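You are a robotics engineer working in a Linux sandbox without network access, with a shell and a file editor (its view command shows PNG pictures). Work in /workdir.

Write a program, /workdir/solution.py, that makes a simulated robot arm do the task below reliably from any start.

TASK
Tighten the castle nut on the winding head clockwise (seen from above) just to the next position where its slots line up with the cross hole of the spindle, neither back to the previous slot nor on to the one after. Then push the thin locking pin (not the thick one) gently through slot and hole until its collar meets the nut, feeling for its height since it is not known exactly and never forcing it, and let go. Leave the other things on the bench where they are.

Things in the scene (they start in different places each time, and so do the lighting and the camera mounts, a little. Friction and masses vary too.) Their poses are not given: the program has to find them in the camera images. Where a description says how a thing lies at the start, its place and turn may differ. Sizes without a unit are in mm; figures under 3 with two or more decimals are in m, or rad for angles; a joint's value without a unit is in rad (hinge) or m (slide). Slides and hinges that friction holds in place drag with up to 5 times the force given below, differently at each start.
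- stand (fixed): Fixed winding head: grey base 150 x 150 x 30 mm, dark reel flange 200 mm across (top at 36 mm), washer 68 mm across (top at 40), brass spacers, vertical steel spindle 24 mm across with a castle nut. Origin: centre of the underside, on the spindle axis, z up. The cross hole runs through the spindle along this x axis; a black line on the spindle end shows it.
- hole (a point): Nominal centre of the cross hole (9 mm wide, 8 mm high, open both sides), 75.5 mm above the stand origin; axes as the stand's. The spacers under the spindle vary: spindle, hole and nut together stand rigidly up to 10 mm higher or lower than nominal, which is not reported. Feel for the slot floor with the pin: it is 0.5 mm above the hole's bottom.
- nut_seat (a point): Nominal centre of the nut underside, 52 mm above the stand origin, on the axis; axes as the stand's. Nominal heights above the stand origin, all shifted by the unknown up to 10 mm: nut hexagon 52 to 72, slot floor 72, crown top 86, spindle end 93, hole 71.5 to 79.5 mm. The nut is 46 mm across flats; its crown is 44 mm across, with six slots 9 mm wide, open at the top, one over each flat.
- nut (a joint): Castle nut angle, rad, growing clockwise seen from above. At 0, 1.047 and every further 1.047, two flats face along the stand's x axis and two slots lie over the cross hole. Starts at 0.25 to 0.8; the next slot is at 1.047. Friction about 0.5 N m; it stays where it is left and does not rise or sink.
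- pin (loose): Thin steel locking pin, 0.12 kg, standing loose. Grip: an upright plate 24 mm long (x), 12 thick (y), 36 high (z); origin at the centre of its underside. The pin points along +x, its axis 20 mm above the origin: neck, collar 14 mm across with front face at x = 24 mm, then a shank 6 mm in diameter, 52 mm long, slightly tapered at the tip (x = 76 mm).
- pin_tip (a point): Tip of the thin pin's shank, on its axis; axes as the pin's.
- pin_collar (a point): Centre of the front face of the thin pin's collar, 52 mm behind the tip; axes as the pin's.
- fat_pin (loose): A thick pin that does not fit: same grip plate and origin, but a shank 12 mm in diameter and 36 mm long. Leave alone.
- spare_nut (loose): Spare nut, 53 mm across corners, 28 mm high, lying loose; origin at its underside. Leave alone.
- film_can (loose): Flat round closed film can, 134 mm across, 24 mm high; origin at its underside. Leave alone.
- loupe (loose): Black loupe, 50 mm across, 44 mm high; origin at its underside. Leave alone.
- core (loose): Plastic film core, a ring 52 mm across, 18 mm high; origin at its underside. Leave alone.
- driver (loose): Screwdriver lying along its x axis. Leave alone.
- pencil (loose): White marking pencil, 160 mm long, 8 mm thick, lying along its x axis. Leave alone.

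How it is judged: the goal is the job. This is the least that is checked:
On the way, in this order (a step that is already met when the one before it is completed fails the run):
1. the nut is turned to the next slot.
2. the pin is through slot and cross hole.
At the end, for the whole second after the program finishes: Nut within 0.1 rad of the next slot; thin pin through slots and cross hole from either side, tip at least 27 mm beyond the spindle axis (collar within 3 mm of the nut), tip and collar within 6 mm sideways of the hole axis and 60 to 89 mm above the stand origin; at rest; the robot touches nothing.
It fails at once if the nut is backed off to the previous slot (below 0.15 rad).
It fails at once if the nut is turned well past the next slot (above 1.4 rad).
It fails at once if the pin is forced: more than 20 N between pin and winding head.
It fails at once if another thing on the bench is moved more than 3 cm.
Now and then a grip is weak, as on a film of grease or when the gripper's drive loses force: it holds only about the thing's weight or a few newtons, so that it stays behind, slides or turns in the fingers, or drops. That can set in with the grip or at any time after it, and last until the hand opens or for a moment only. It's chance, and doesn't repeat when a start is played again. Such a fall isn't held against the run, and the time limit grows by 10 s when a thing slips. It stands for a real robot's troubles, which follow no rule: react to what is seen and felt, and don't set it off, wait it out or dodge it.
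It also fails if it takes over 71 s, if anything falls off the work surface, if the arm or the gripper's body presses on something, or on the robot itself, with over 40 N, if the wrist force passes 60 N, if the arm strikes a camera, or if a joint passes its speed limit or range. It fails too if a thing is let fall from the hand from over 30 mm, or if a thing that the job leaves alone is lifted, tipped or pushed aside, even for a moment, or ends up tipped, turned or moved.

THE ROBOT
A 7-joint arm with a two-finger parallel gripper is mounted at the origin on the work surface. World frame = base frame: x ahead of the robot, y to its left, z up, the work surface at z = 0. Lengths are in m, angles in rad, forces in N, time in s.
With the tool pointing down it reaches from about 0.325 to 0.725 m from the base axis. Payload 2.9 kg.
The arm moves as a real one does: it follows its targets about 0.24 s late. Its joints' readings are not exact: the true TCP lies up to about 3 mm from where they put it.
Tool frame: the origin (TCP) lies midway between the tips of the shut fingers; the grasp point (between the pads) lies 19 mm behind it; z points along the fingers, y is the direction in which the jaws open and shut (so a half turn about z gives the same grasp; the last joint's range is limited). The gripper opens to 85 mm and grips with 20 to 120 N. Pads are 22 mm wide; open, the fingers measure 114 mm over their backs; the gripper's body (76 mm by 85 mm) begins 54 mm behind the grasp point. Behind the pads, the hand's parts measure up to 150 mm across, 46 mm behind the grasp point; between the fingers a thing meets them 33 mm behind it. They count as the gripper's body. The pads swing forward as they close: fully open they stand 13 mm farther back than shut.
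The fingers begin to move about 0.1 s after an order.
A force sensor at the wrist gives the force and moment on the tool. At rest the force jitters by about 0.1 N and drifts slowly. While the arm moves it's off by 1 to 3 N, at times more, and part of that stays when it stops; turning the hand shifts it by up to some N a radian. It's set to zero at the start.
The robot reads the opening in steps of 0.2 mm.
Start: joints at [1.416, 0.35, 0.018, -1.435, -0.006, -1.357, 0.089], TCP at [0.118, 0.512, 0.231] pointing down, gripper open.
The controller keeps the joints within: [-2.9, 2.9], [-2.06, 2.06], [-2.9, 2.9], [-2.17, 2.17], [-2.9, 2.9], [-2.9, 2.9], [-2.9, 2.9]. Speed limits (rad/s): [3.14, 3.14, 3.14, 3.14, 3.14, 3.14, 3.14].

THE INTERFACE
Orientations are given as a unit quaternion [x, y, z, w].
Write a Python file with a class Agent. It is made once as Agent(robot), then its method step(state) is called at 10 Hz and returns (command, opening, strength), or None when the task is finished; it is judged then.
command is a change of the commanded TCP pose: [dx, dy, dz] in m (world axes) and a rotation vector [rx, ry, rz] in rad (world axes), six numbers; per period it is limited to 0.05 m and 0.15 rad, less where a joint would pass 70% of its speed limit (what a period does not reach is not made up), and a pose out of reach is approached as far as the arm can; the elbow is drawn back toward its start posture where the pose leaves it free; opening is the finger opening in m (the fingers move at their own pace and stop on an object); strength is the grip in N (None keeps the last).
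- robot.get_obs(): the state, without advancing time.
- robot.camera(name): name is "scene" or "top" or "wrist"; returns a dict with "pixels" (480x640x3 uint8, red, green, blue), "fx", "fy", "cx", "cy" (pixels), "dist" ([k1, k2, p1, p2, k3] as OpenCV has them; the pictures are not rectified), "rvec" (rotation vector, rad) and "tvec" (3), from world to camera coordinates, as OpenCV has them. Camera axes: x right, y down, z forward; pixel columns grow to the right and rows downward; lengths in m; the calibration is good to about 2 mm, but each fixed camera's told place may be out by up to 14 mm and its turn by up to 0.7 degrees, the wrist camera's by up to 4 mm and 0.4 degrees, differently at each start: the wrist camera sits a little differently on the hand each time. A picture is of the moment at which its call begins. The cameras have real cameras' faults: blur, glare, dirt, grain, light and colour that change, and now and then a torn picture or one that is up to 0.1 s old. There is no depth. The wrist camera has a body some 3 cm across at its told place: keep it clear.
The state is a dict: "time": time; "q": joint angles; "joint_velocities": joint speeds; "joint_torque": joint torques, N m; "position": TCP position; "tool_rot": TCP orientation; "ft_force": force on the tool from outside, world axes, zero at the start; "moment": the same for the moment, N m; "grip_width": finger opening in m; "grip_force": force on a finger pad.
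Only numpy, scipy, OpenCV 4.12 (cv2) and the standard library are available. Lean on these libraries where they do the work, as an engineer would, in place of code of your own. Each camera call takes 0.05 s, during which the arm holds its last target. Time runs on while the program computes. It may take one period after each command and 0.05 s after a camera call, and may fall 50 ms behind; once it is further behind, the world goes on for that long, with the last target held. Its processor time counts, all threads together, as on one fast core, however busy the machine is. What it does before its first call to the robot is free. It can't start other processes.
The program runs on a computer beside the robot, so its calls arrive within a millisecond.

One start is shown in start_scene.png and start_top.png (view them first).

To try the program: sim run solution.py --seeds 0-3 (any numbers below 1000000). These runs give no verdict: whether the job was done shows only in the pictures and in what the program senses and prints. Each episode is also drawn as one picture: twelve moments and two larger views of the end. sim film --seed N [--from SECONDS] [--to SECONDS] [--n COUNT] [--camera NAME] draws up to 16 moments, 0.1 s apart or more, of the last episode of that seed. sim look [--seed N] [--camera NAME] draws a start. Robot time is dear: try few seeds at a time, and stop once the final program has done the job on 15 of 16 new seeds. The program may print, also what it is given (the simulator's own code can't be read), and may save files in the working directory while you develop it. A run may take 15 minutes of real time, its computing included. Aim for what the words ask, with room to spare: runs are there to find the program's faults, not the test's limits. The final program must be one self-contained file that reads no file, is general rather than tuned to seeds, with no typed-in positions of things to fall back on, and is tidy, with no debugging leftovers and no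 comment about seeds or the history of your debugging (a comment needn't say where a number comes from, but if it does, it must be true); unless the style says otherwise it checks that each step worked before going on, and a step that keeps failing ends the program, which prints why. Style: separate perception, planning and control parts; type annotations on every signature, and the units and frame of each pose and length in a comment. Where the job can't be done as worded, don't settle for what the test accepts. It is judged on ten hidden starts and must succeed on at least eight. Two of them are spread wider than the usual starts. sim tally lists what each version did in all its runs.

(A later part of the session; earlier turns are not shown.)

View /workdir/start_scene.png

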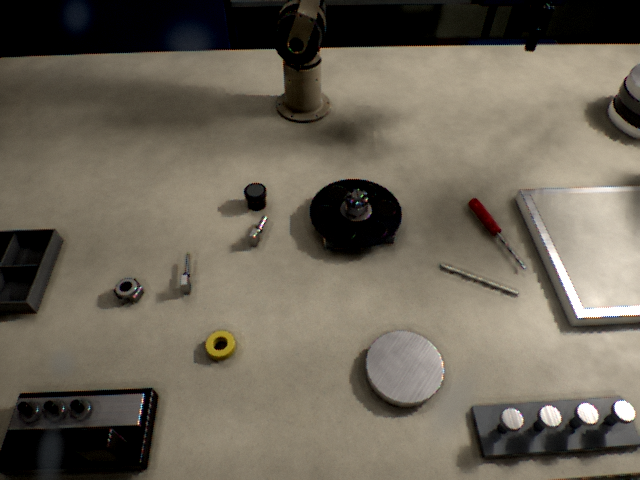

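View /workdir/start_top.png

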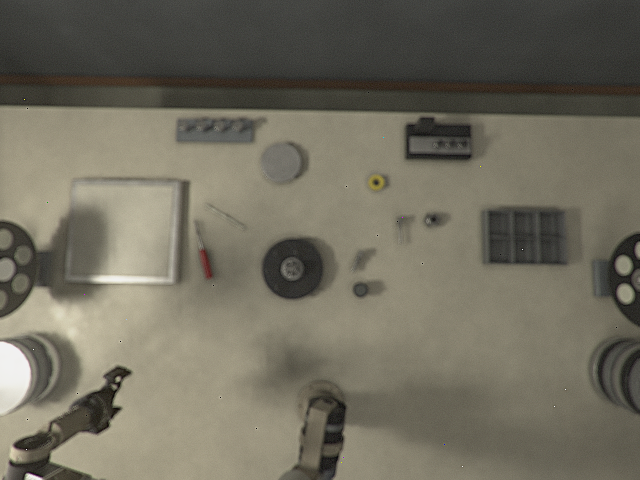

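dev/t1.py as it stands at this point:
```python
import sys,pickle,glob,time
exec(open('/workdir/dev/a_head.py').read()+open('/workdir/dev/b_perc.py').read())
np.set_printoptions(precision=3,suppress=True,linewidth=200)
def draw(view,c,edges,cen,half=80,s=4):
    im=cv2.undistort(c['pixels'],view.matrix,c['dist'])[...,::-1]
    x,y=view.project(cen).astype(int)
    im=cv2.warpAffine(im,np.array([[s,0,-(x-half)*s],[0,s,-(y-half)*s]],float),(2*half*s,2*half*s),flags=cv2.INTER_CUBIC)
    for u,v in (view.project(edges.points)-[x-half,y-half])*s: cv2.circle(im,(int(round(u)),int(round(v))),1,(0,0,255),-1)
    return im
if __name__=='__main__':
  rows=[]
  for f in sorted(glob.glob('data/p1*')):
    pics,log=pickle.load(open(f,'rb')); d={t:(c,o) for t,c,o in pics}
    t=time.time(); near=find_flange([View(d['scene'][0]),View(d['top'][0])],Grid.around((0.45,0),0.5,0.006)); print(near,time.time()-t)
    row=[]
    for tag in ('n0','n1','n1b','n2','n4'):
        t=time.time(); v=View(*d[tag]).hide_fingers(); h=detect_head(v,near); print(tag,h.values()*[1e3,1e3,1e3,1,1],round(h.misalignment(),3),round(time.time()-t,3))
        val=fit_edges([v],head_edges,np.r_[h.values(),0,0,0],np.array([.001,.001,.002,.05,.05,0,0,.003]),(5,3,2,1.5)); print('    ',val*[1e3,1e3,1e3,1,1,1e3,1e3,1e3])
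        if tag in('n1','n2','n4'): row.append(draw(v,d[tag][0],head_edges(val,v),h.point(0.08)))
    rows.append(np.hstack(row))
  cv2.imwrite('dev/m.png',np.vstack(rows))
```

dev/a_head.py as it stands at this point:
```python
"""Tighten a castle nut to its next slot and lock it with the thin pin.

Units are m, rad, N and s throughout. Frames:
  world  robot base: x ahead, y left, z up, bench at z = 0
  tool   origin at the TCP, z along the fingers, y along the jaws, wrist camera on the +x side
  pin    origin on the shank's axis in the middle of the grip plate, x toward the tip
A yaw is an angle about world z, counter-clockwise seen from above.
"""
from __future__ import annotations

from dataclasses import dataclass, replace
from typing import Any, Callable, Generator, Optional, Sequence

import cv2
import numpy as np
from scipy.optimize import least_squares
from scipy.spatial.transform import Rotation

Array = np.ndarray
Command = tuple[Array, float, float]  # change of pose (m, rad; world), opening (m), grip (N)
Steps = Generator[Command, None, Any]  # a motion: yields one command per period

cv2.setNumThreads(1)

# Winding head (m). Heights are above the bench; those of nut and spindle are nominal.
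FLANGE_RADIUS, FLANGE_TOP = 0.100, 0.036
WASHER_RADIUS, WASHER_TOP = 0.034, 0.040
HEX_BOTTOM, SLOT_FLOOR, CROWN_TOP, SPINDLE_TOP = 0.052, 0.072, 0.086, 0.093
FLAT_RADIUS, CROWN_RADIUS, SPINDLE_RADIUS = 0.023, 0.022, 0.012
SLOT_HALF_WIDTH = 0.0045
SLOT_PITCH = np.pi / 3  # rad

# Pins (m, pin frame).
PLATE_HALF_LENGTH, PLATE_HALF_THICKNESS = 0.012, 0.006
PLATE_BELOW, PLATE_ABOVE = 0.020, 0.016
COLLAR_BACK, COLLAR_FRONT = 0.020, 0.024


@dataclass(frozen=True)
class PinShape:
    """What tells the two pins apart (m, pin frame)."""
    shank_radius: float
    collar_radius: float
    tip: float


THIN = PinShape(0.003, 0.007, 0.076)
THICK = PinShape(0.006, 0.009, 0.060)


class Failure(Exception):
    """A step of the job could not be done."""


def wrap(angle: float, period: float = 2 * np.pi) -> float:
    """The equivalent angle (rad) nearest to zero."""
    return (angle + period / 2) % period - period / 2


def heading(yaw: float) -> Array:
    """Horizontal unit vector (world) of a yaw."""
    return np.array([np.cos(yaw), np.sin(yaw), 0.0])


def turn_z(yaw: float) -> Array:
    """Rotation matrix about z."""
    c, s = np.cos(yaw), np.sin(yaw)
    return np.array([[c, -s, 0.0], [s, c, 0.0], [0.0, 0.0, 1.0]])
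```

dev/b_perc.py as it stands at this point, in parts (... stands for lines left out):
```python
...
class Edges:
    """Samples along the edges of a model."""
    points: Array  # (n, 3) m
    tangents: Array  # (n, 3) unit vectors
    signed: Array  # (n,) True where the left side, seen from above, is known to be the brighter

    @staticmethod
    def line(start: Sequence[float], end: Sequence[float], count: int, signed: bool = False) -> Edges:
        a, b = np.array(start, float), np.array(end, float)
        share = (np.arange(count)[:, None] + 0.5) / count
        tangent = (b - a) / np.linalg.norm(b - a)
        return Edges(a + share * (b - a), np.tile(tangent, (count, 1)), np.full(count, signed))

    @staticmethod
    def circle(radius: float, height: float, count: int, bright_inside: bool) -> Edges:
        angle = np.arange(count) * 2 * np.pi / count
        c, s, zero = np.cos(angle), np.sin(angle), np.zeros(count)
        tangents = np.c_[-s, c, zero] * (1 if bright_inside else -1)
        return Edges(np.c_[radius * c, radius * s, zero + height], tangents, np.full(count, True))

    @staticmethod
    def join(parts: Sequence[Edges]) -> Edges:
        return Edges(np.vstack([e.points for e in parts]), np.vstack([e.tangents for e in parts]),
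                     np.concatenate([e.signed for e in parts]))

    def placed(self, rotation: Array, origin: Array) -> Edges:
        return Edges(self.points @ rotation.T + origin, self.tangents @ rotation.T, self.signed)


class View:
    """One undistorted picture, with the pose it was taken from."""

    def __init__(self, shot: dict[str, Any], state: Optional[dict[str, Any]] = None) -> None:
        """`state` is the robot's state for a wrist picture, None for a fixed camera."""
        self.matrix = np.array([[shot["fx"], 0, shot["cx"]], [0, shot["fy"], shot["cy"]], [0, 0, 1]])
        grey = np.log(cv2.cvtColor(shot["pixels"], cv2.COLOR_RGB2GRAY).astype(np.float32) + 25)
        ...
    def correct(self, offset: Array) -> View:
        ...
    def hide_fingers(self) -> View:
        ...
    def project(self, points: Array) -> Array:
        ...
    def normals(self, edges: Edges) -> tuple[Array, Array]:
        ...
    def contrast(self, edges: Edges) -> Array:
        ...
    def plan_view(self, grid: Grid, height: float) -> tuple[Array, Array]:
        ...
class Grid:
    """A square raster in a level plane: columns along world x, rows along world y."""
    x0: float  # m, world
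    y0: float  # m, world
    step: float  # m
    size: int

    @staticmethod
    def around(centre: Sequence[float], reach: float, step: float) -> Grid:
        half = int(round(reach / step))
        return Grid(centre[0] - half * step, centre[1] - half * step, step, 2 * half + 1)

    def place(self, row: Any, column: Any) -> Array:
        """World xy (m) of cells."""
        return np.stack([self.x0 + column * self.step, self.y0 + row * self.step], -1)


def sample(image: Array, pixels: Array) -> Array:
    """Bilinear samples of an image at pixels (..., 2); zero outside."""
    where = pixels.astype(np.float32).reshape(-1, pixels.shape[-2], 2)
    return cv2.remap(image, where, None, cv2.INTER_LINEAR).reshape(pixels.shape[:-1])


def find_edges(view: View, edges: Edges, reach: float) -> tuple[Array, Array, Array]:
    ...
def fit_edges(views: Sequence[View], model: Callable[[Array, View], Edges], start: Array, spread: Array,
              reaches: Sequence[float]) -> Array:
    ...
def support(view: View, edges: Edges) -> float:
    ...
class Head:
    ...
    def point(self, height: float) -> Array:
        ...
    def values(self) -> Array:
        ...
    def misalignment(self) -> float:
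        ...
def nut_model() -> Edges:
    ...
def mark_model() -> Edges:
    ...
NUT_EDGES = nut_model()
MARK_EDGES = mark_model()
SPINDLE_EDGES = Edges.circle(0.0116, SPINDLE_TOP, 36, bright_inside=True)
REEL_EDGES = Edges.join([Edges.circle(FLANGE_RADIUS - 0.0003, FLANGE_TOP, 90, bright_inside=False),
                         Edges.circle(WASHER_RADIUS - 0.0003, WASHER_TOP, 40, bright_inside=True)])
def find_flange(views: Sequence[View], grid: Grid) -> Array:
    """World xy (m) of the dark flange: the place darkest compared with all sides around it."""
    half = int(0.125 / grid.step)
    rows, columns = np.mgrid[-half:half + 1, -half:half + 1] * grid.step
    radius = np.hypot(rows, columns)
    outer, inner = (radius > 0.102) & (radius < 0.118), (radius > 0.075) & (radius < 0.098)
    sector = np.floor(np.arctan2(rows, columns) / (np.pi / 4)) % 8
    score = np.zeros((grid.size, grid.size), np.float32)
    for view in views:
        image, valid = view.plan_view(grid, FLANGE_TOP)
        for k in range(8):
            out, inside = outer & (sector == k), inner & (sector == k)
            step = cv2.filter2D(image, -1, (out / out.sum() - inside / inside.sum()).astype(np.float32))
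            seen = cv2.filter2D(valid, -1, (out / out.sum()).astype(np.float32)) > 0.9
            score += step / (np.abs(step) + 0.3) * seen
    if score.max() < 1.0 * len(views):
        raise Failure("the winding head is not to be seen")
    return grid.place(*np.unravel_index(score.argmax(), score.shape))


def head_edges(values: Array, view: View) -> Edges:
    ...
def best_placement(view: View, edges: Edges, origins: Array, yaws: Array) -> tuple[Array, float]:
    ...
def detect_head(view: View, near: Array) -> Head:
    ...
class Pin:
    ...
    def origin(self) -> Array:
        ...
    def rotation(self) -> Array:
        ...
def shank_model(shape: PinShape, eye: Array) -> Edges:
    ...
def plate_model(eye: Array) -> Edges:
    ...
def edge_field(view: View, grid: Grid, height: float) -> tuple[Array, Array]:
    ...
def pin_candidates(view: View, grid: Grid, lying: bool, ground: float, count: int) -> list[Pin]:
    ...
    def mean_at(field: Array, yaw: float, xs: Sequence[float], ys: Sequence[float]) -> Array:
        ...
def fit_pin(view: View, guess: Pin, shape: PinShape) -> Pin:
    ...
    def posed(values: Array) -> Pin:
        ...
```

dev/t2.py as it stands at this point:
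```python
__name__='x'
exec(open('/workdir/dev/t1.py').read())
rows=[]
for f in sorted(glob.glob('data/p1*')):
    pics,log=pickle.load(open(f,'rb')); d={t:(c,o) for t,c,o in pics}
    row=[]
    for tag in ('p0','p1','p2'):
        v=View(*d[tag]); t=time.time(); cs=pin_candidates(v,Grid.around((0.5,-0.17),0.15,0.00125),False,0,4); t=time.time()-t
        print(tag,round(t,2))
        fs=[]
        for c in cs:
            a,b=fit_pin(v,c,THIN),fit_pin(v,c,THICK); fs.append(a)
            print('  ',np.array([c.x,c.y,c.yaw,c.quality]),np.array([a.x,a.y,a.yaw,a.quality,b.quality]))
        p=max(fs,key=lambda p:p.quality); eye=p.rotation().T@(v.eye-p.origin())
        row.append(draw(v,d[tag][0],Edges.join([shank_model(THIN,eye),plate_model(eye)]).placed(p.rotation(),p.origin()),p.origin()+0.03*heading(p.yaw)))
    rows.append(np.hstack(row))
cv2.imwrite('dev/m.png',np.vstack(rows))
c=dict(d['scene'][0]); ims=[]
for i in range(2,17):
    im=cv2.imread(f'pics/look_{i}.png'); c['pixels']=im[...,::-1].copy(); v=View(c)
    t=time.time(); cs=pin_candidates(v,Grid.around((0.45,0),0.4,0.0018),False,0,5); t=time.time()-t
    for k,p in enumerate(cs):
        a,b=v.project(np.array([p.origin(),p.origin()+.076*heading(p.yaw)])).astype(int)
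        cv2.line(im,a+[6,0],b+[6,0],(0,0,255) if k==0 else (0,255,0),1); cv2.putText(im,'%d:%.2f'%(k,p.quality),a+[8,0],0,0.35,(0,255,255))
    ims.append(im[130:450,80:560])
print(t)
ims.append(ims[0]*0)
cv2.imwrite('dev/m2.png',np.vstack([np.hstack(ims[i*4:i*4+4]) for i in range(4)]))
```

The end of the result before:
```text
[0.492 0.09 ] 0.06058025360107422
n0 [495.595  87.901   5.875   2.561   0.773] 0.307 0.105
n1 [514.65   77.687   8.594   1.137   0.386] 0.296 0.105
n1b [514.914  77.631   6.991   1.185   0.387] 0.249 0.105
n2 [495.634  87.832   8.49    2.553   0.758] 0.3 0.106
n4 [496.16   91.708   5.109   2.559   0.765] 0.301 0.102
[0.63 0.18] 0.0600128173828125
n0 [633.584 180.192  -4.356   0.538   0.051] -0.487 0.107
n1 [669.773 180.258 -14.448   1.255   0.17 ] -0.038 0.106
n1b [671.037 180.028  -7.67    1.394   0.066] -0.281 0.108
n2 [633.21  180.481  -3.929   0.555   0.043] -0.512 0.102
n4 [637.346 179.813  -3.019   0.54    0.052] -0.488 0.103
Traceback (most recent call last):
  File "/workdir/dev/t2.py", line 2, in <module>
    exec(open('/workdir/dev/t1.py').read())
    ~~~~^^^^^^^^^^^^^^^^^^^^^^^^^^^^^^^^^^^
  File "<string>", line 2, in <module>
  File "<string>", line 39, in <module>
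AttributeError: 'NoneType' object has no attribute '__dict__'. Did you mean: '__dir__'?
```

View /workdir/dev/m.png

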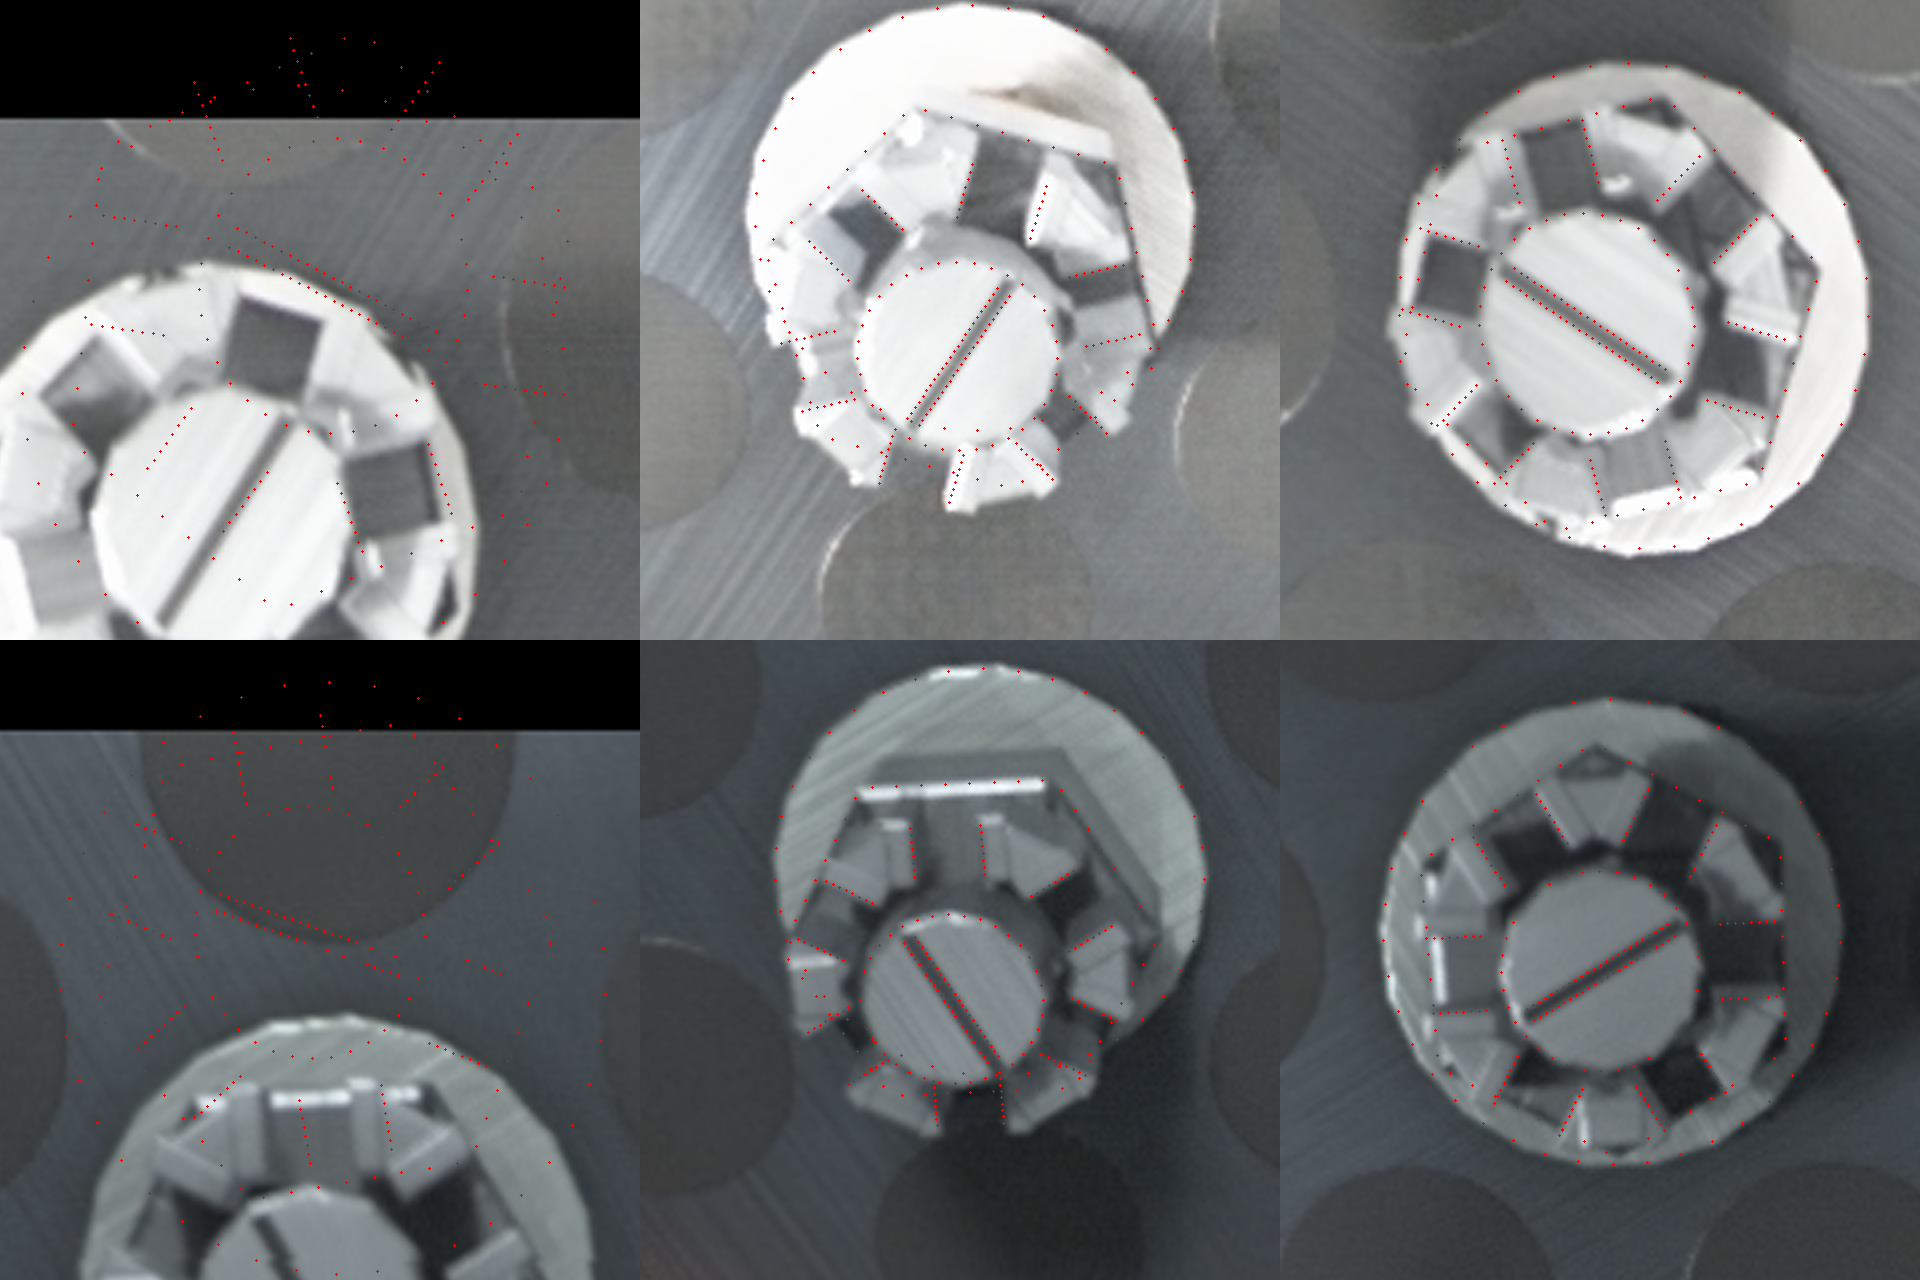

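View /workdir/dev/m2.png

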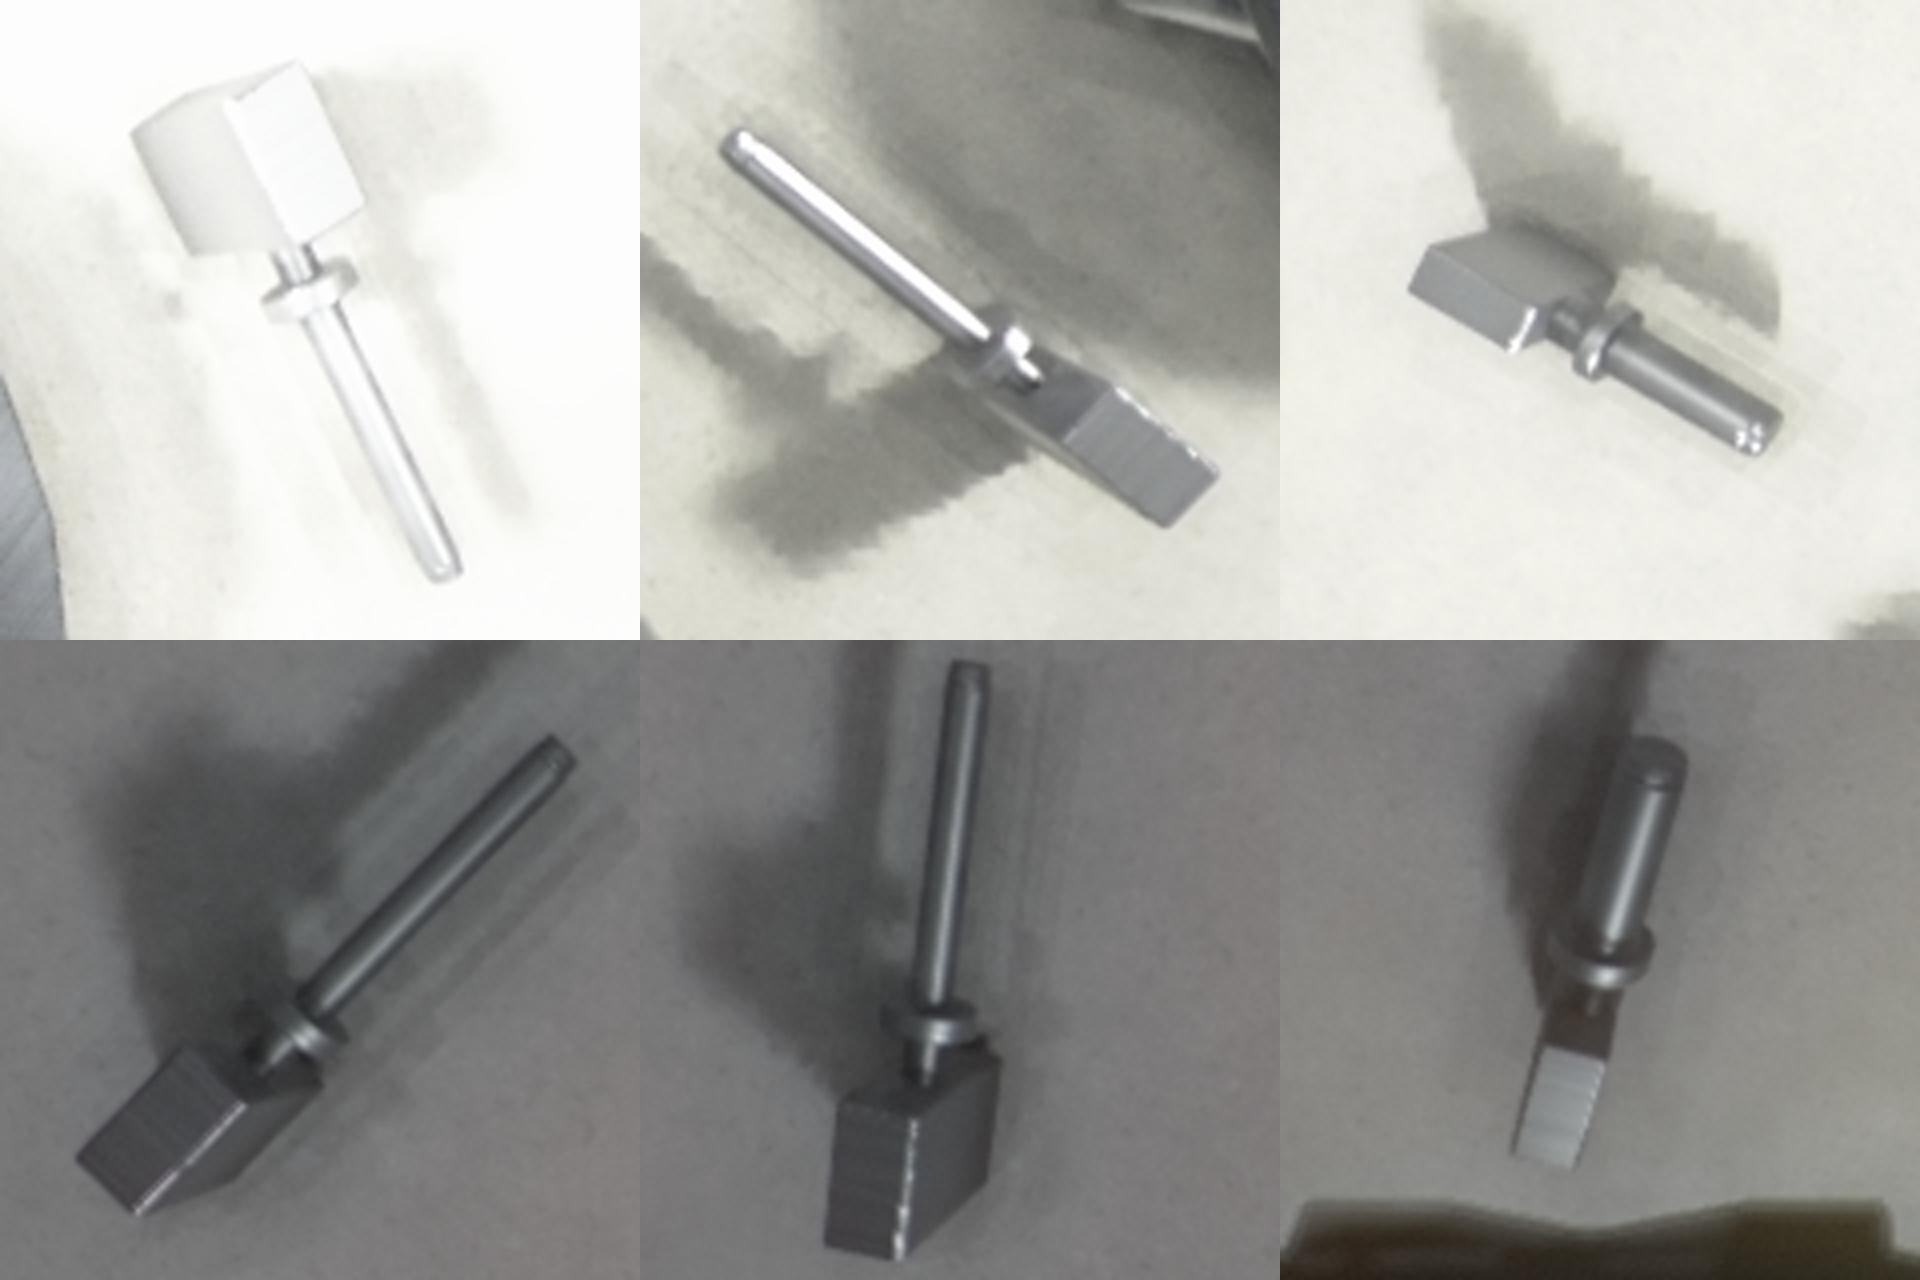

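```bash
cd /workdir; python3 - <<'E'
import re
a=open('dev/a_head.py').read().replace("from __future__ import annotations\n\n","")
open('dev/a_head.py','w').write(a)
s=open('dev/b_perc.py').read()
i=s.index("@dataclass(frozen=True)\nclass Grid"); j=s.index("def sample(")
g=s[i:j]; s=s[:i]+s[j:]; s=s.replace("class View:",g+"class View:")
s=s.replace("signed: bool = False) -> Edges:",'signed: bool = False) -> "Edges":').replace("bright_inside: bool) -> Edges:",'bright_inside: bool) -> "Edges":').replace("def join(parts: Sequence[Edges]) -> Edges:",'def join(parts: Sequence["Edges"]) -> "Edges":').replace("origin: Array) -> Edges:",'origin: Array) -> "Edges":').replace("step: float) -> Grid:",'step: float) -> "Grid":').replace("-> View:",'-> "View":')
s=s.replace("""    half = int(0.125 / grid.step)
""","""    half = int(FLANGE_RADIUS / grid.step) + 4
""").replace("""    radius = np.hypot(rows, columns)
    outer, inner = (radius > 0.102) & (radius < 0.118), (radius > 0.075) & (radius < 0.098)
""","""    beyond = (np.hypot(rows, columns) - FLANGE_RADIUS) / grid.step
    outer, inner = (beyond > 0.4) & (beyond < 2.5), (beyond > -2.5) & (beyond < -0.4)
""").replace("""            seen = cv2.filter2D(valid, -1, (out / out.sum()).astype(np.float32)) > 0.9
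""","""            seen = cv2.filter2D(valid, -1, (out / out.sum()).astype(np.float32))
""")
open('dev/b_perc.py','w').write(s)
E
sed -i "s/if __name__=='__main__':/if 'LIB' not in globals():/" dev/t1.py; sed -i "s/^__name__='x'/LIB=1/" dev/t2.py
python3 dev/t1.py | grep -v '^  '; python3 dev/t2.py
```

```text
[0.492 0.09 ] 0.06105375289916992
n0 [495.592  87.904   5.883   2.564   0.771] 0.302 0.109
n1 [495.628  87.341   6.281   2.563   0.766] 0.298 0.118
n1b [495.558  87.383   6.591   2.563   0.769] 0.3 0.109
n2 [495.641  87.833   8.577   2.554   0.759] 0.299 0.106
n4 [496.173  91.729   4.957   2.56    0.766] 0.3 0.105
[0.648 0.168] 0.06231069564819336
n0 [633.599 180.171  -4.103   0.534   0.052] -0.482 0.103
n1 [633.327 180.119  -3.403   0.519   0.038] -0.481 0.106
n1b [633.541 179.791  -3.501   0.539   0.046] -0.493 0.106
n2 [633.215 180.495  -4.038   0.553   0.045] -0.508 0.105
n4 [637.332 179.816  -3.02    0.541   0.052] -0.489 0.103
p0 0.08
   [ 0.36  -0.064  2.199  0.941] [ 0.359 -0.065  2.156  0.492  0.404]
   [ 0.613 -0.056  1.021  0.897] [ 0.612 -0.058  1.031  0.404  0.384]
   [ 0.583 -0.03  -2.513  0.887] [ 0.582 -0.031 -2.547  0.76   0.554]
   [ 0.636 -0.044  0.785  0.87 ] [ 0.638 -0.045  0.788  0.356  0.401]
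p1 0.07
   [ 0.556 -0.073  1.021  0.932] [ 0.556 -0.072  1.02   0.431  0.448]
   [ 0.59  -0.055 -0.314  0.91 ] [ 0.589 -0.055 -0.27   0.41   0.195]
   [ 0.506 -0.089  0.628  0.875] [ 0.506 -0.087  0.586  0.478  0.308]
   [ 0.59  -0.246  0.     0.87 ] [ 0.59  -0.247  0.006  0.225  0.253]
p2 0.08
   [ 0.586 -0.037 -2.592  1.363] [ 0.586 -0.035 -2.558  0.815  0.348]
   [ 0.584 -0.114  0.314  0.897] [ 0.584 -0.112  0.31   0.39   0.28 ]
   [ 0.61  -0.108  0.393  0.865] [ 0.61  -0.108  0.418  0.415  0.247]
   [ 0.531 -0.28  -1.178  0.837] [ 0.53  -0.28  -1.156  0.339  0.35 ]
p0 0.07
   [ 0.495 -0.268  2.592  1.09 ] [ 0.493 -0.269  2.563  0.785  0.565]
   [ 0.371 -0.068  2.121  0.993] [ 0.373 -0.07   2.102  0.42   0.347]
   [ 0.631 -0.179  3.063  0.991] [ 0.631 -0.178  3.059  0.591  0.74 ]
   [ 0.547 -0.176  0.     0.827] [ 0.548 -0.178  0.044  0.363  0.529]
p1 0.08
   [ 0.495 -0.274  2.592  1.405] [ 0.493 -0.273  2.56   0.834  0.495]
   [ 0.631 -0.184  3.063  0.98 ] [ 0.632 -0.183  3.049  0.4    0.738]
   [ 0.55  -0.18   0.     0.978] [ 0.549 -0.179  0.002  0.472  0.503]
   [ 0.584 -0.26  -0.55   0.796] [ 0.584 -0.259 -0.584  0.303  0.419]
p2 0.07
   [ 0.491 -0.274  2.592  1.454] [ 0.492 -0.275  2.564  0.823  0.529]
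   [ 0.63  -0.185  3.063  1.078] [ 0.63  -0.184  3.056  0.61   0.724]
   [ 0.59  -0.131 -0.314  0.886] [ 0.59  -0.132 -0.289  0.23   0.17 ]
   [ 0.524 -0.285 -1.178  0.865] [ 0.524 -0.284 -1.195  0.216  0.114]
0.2212374210357666
```

View /workdir/dev/m.png

View /workdir/dev/m2.png

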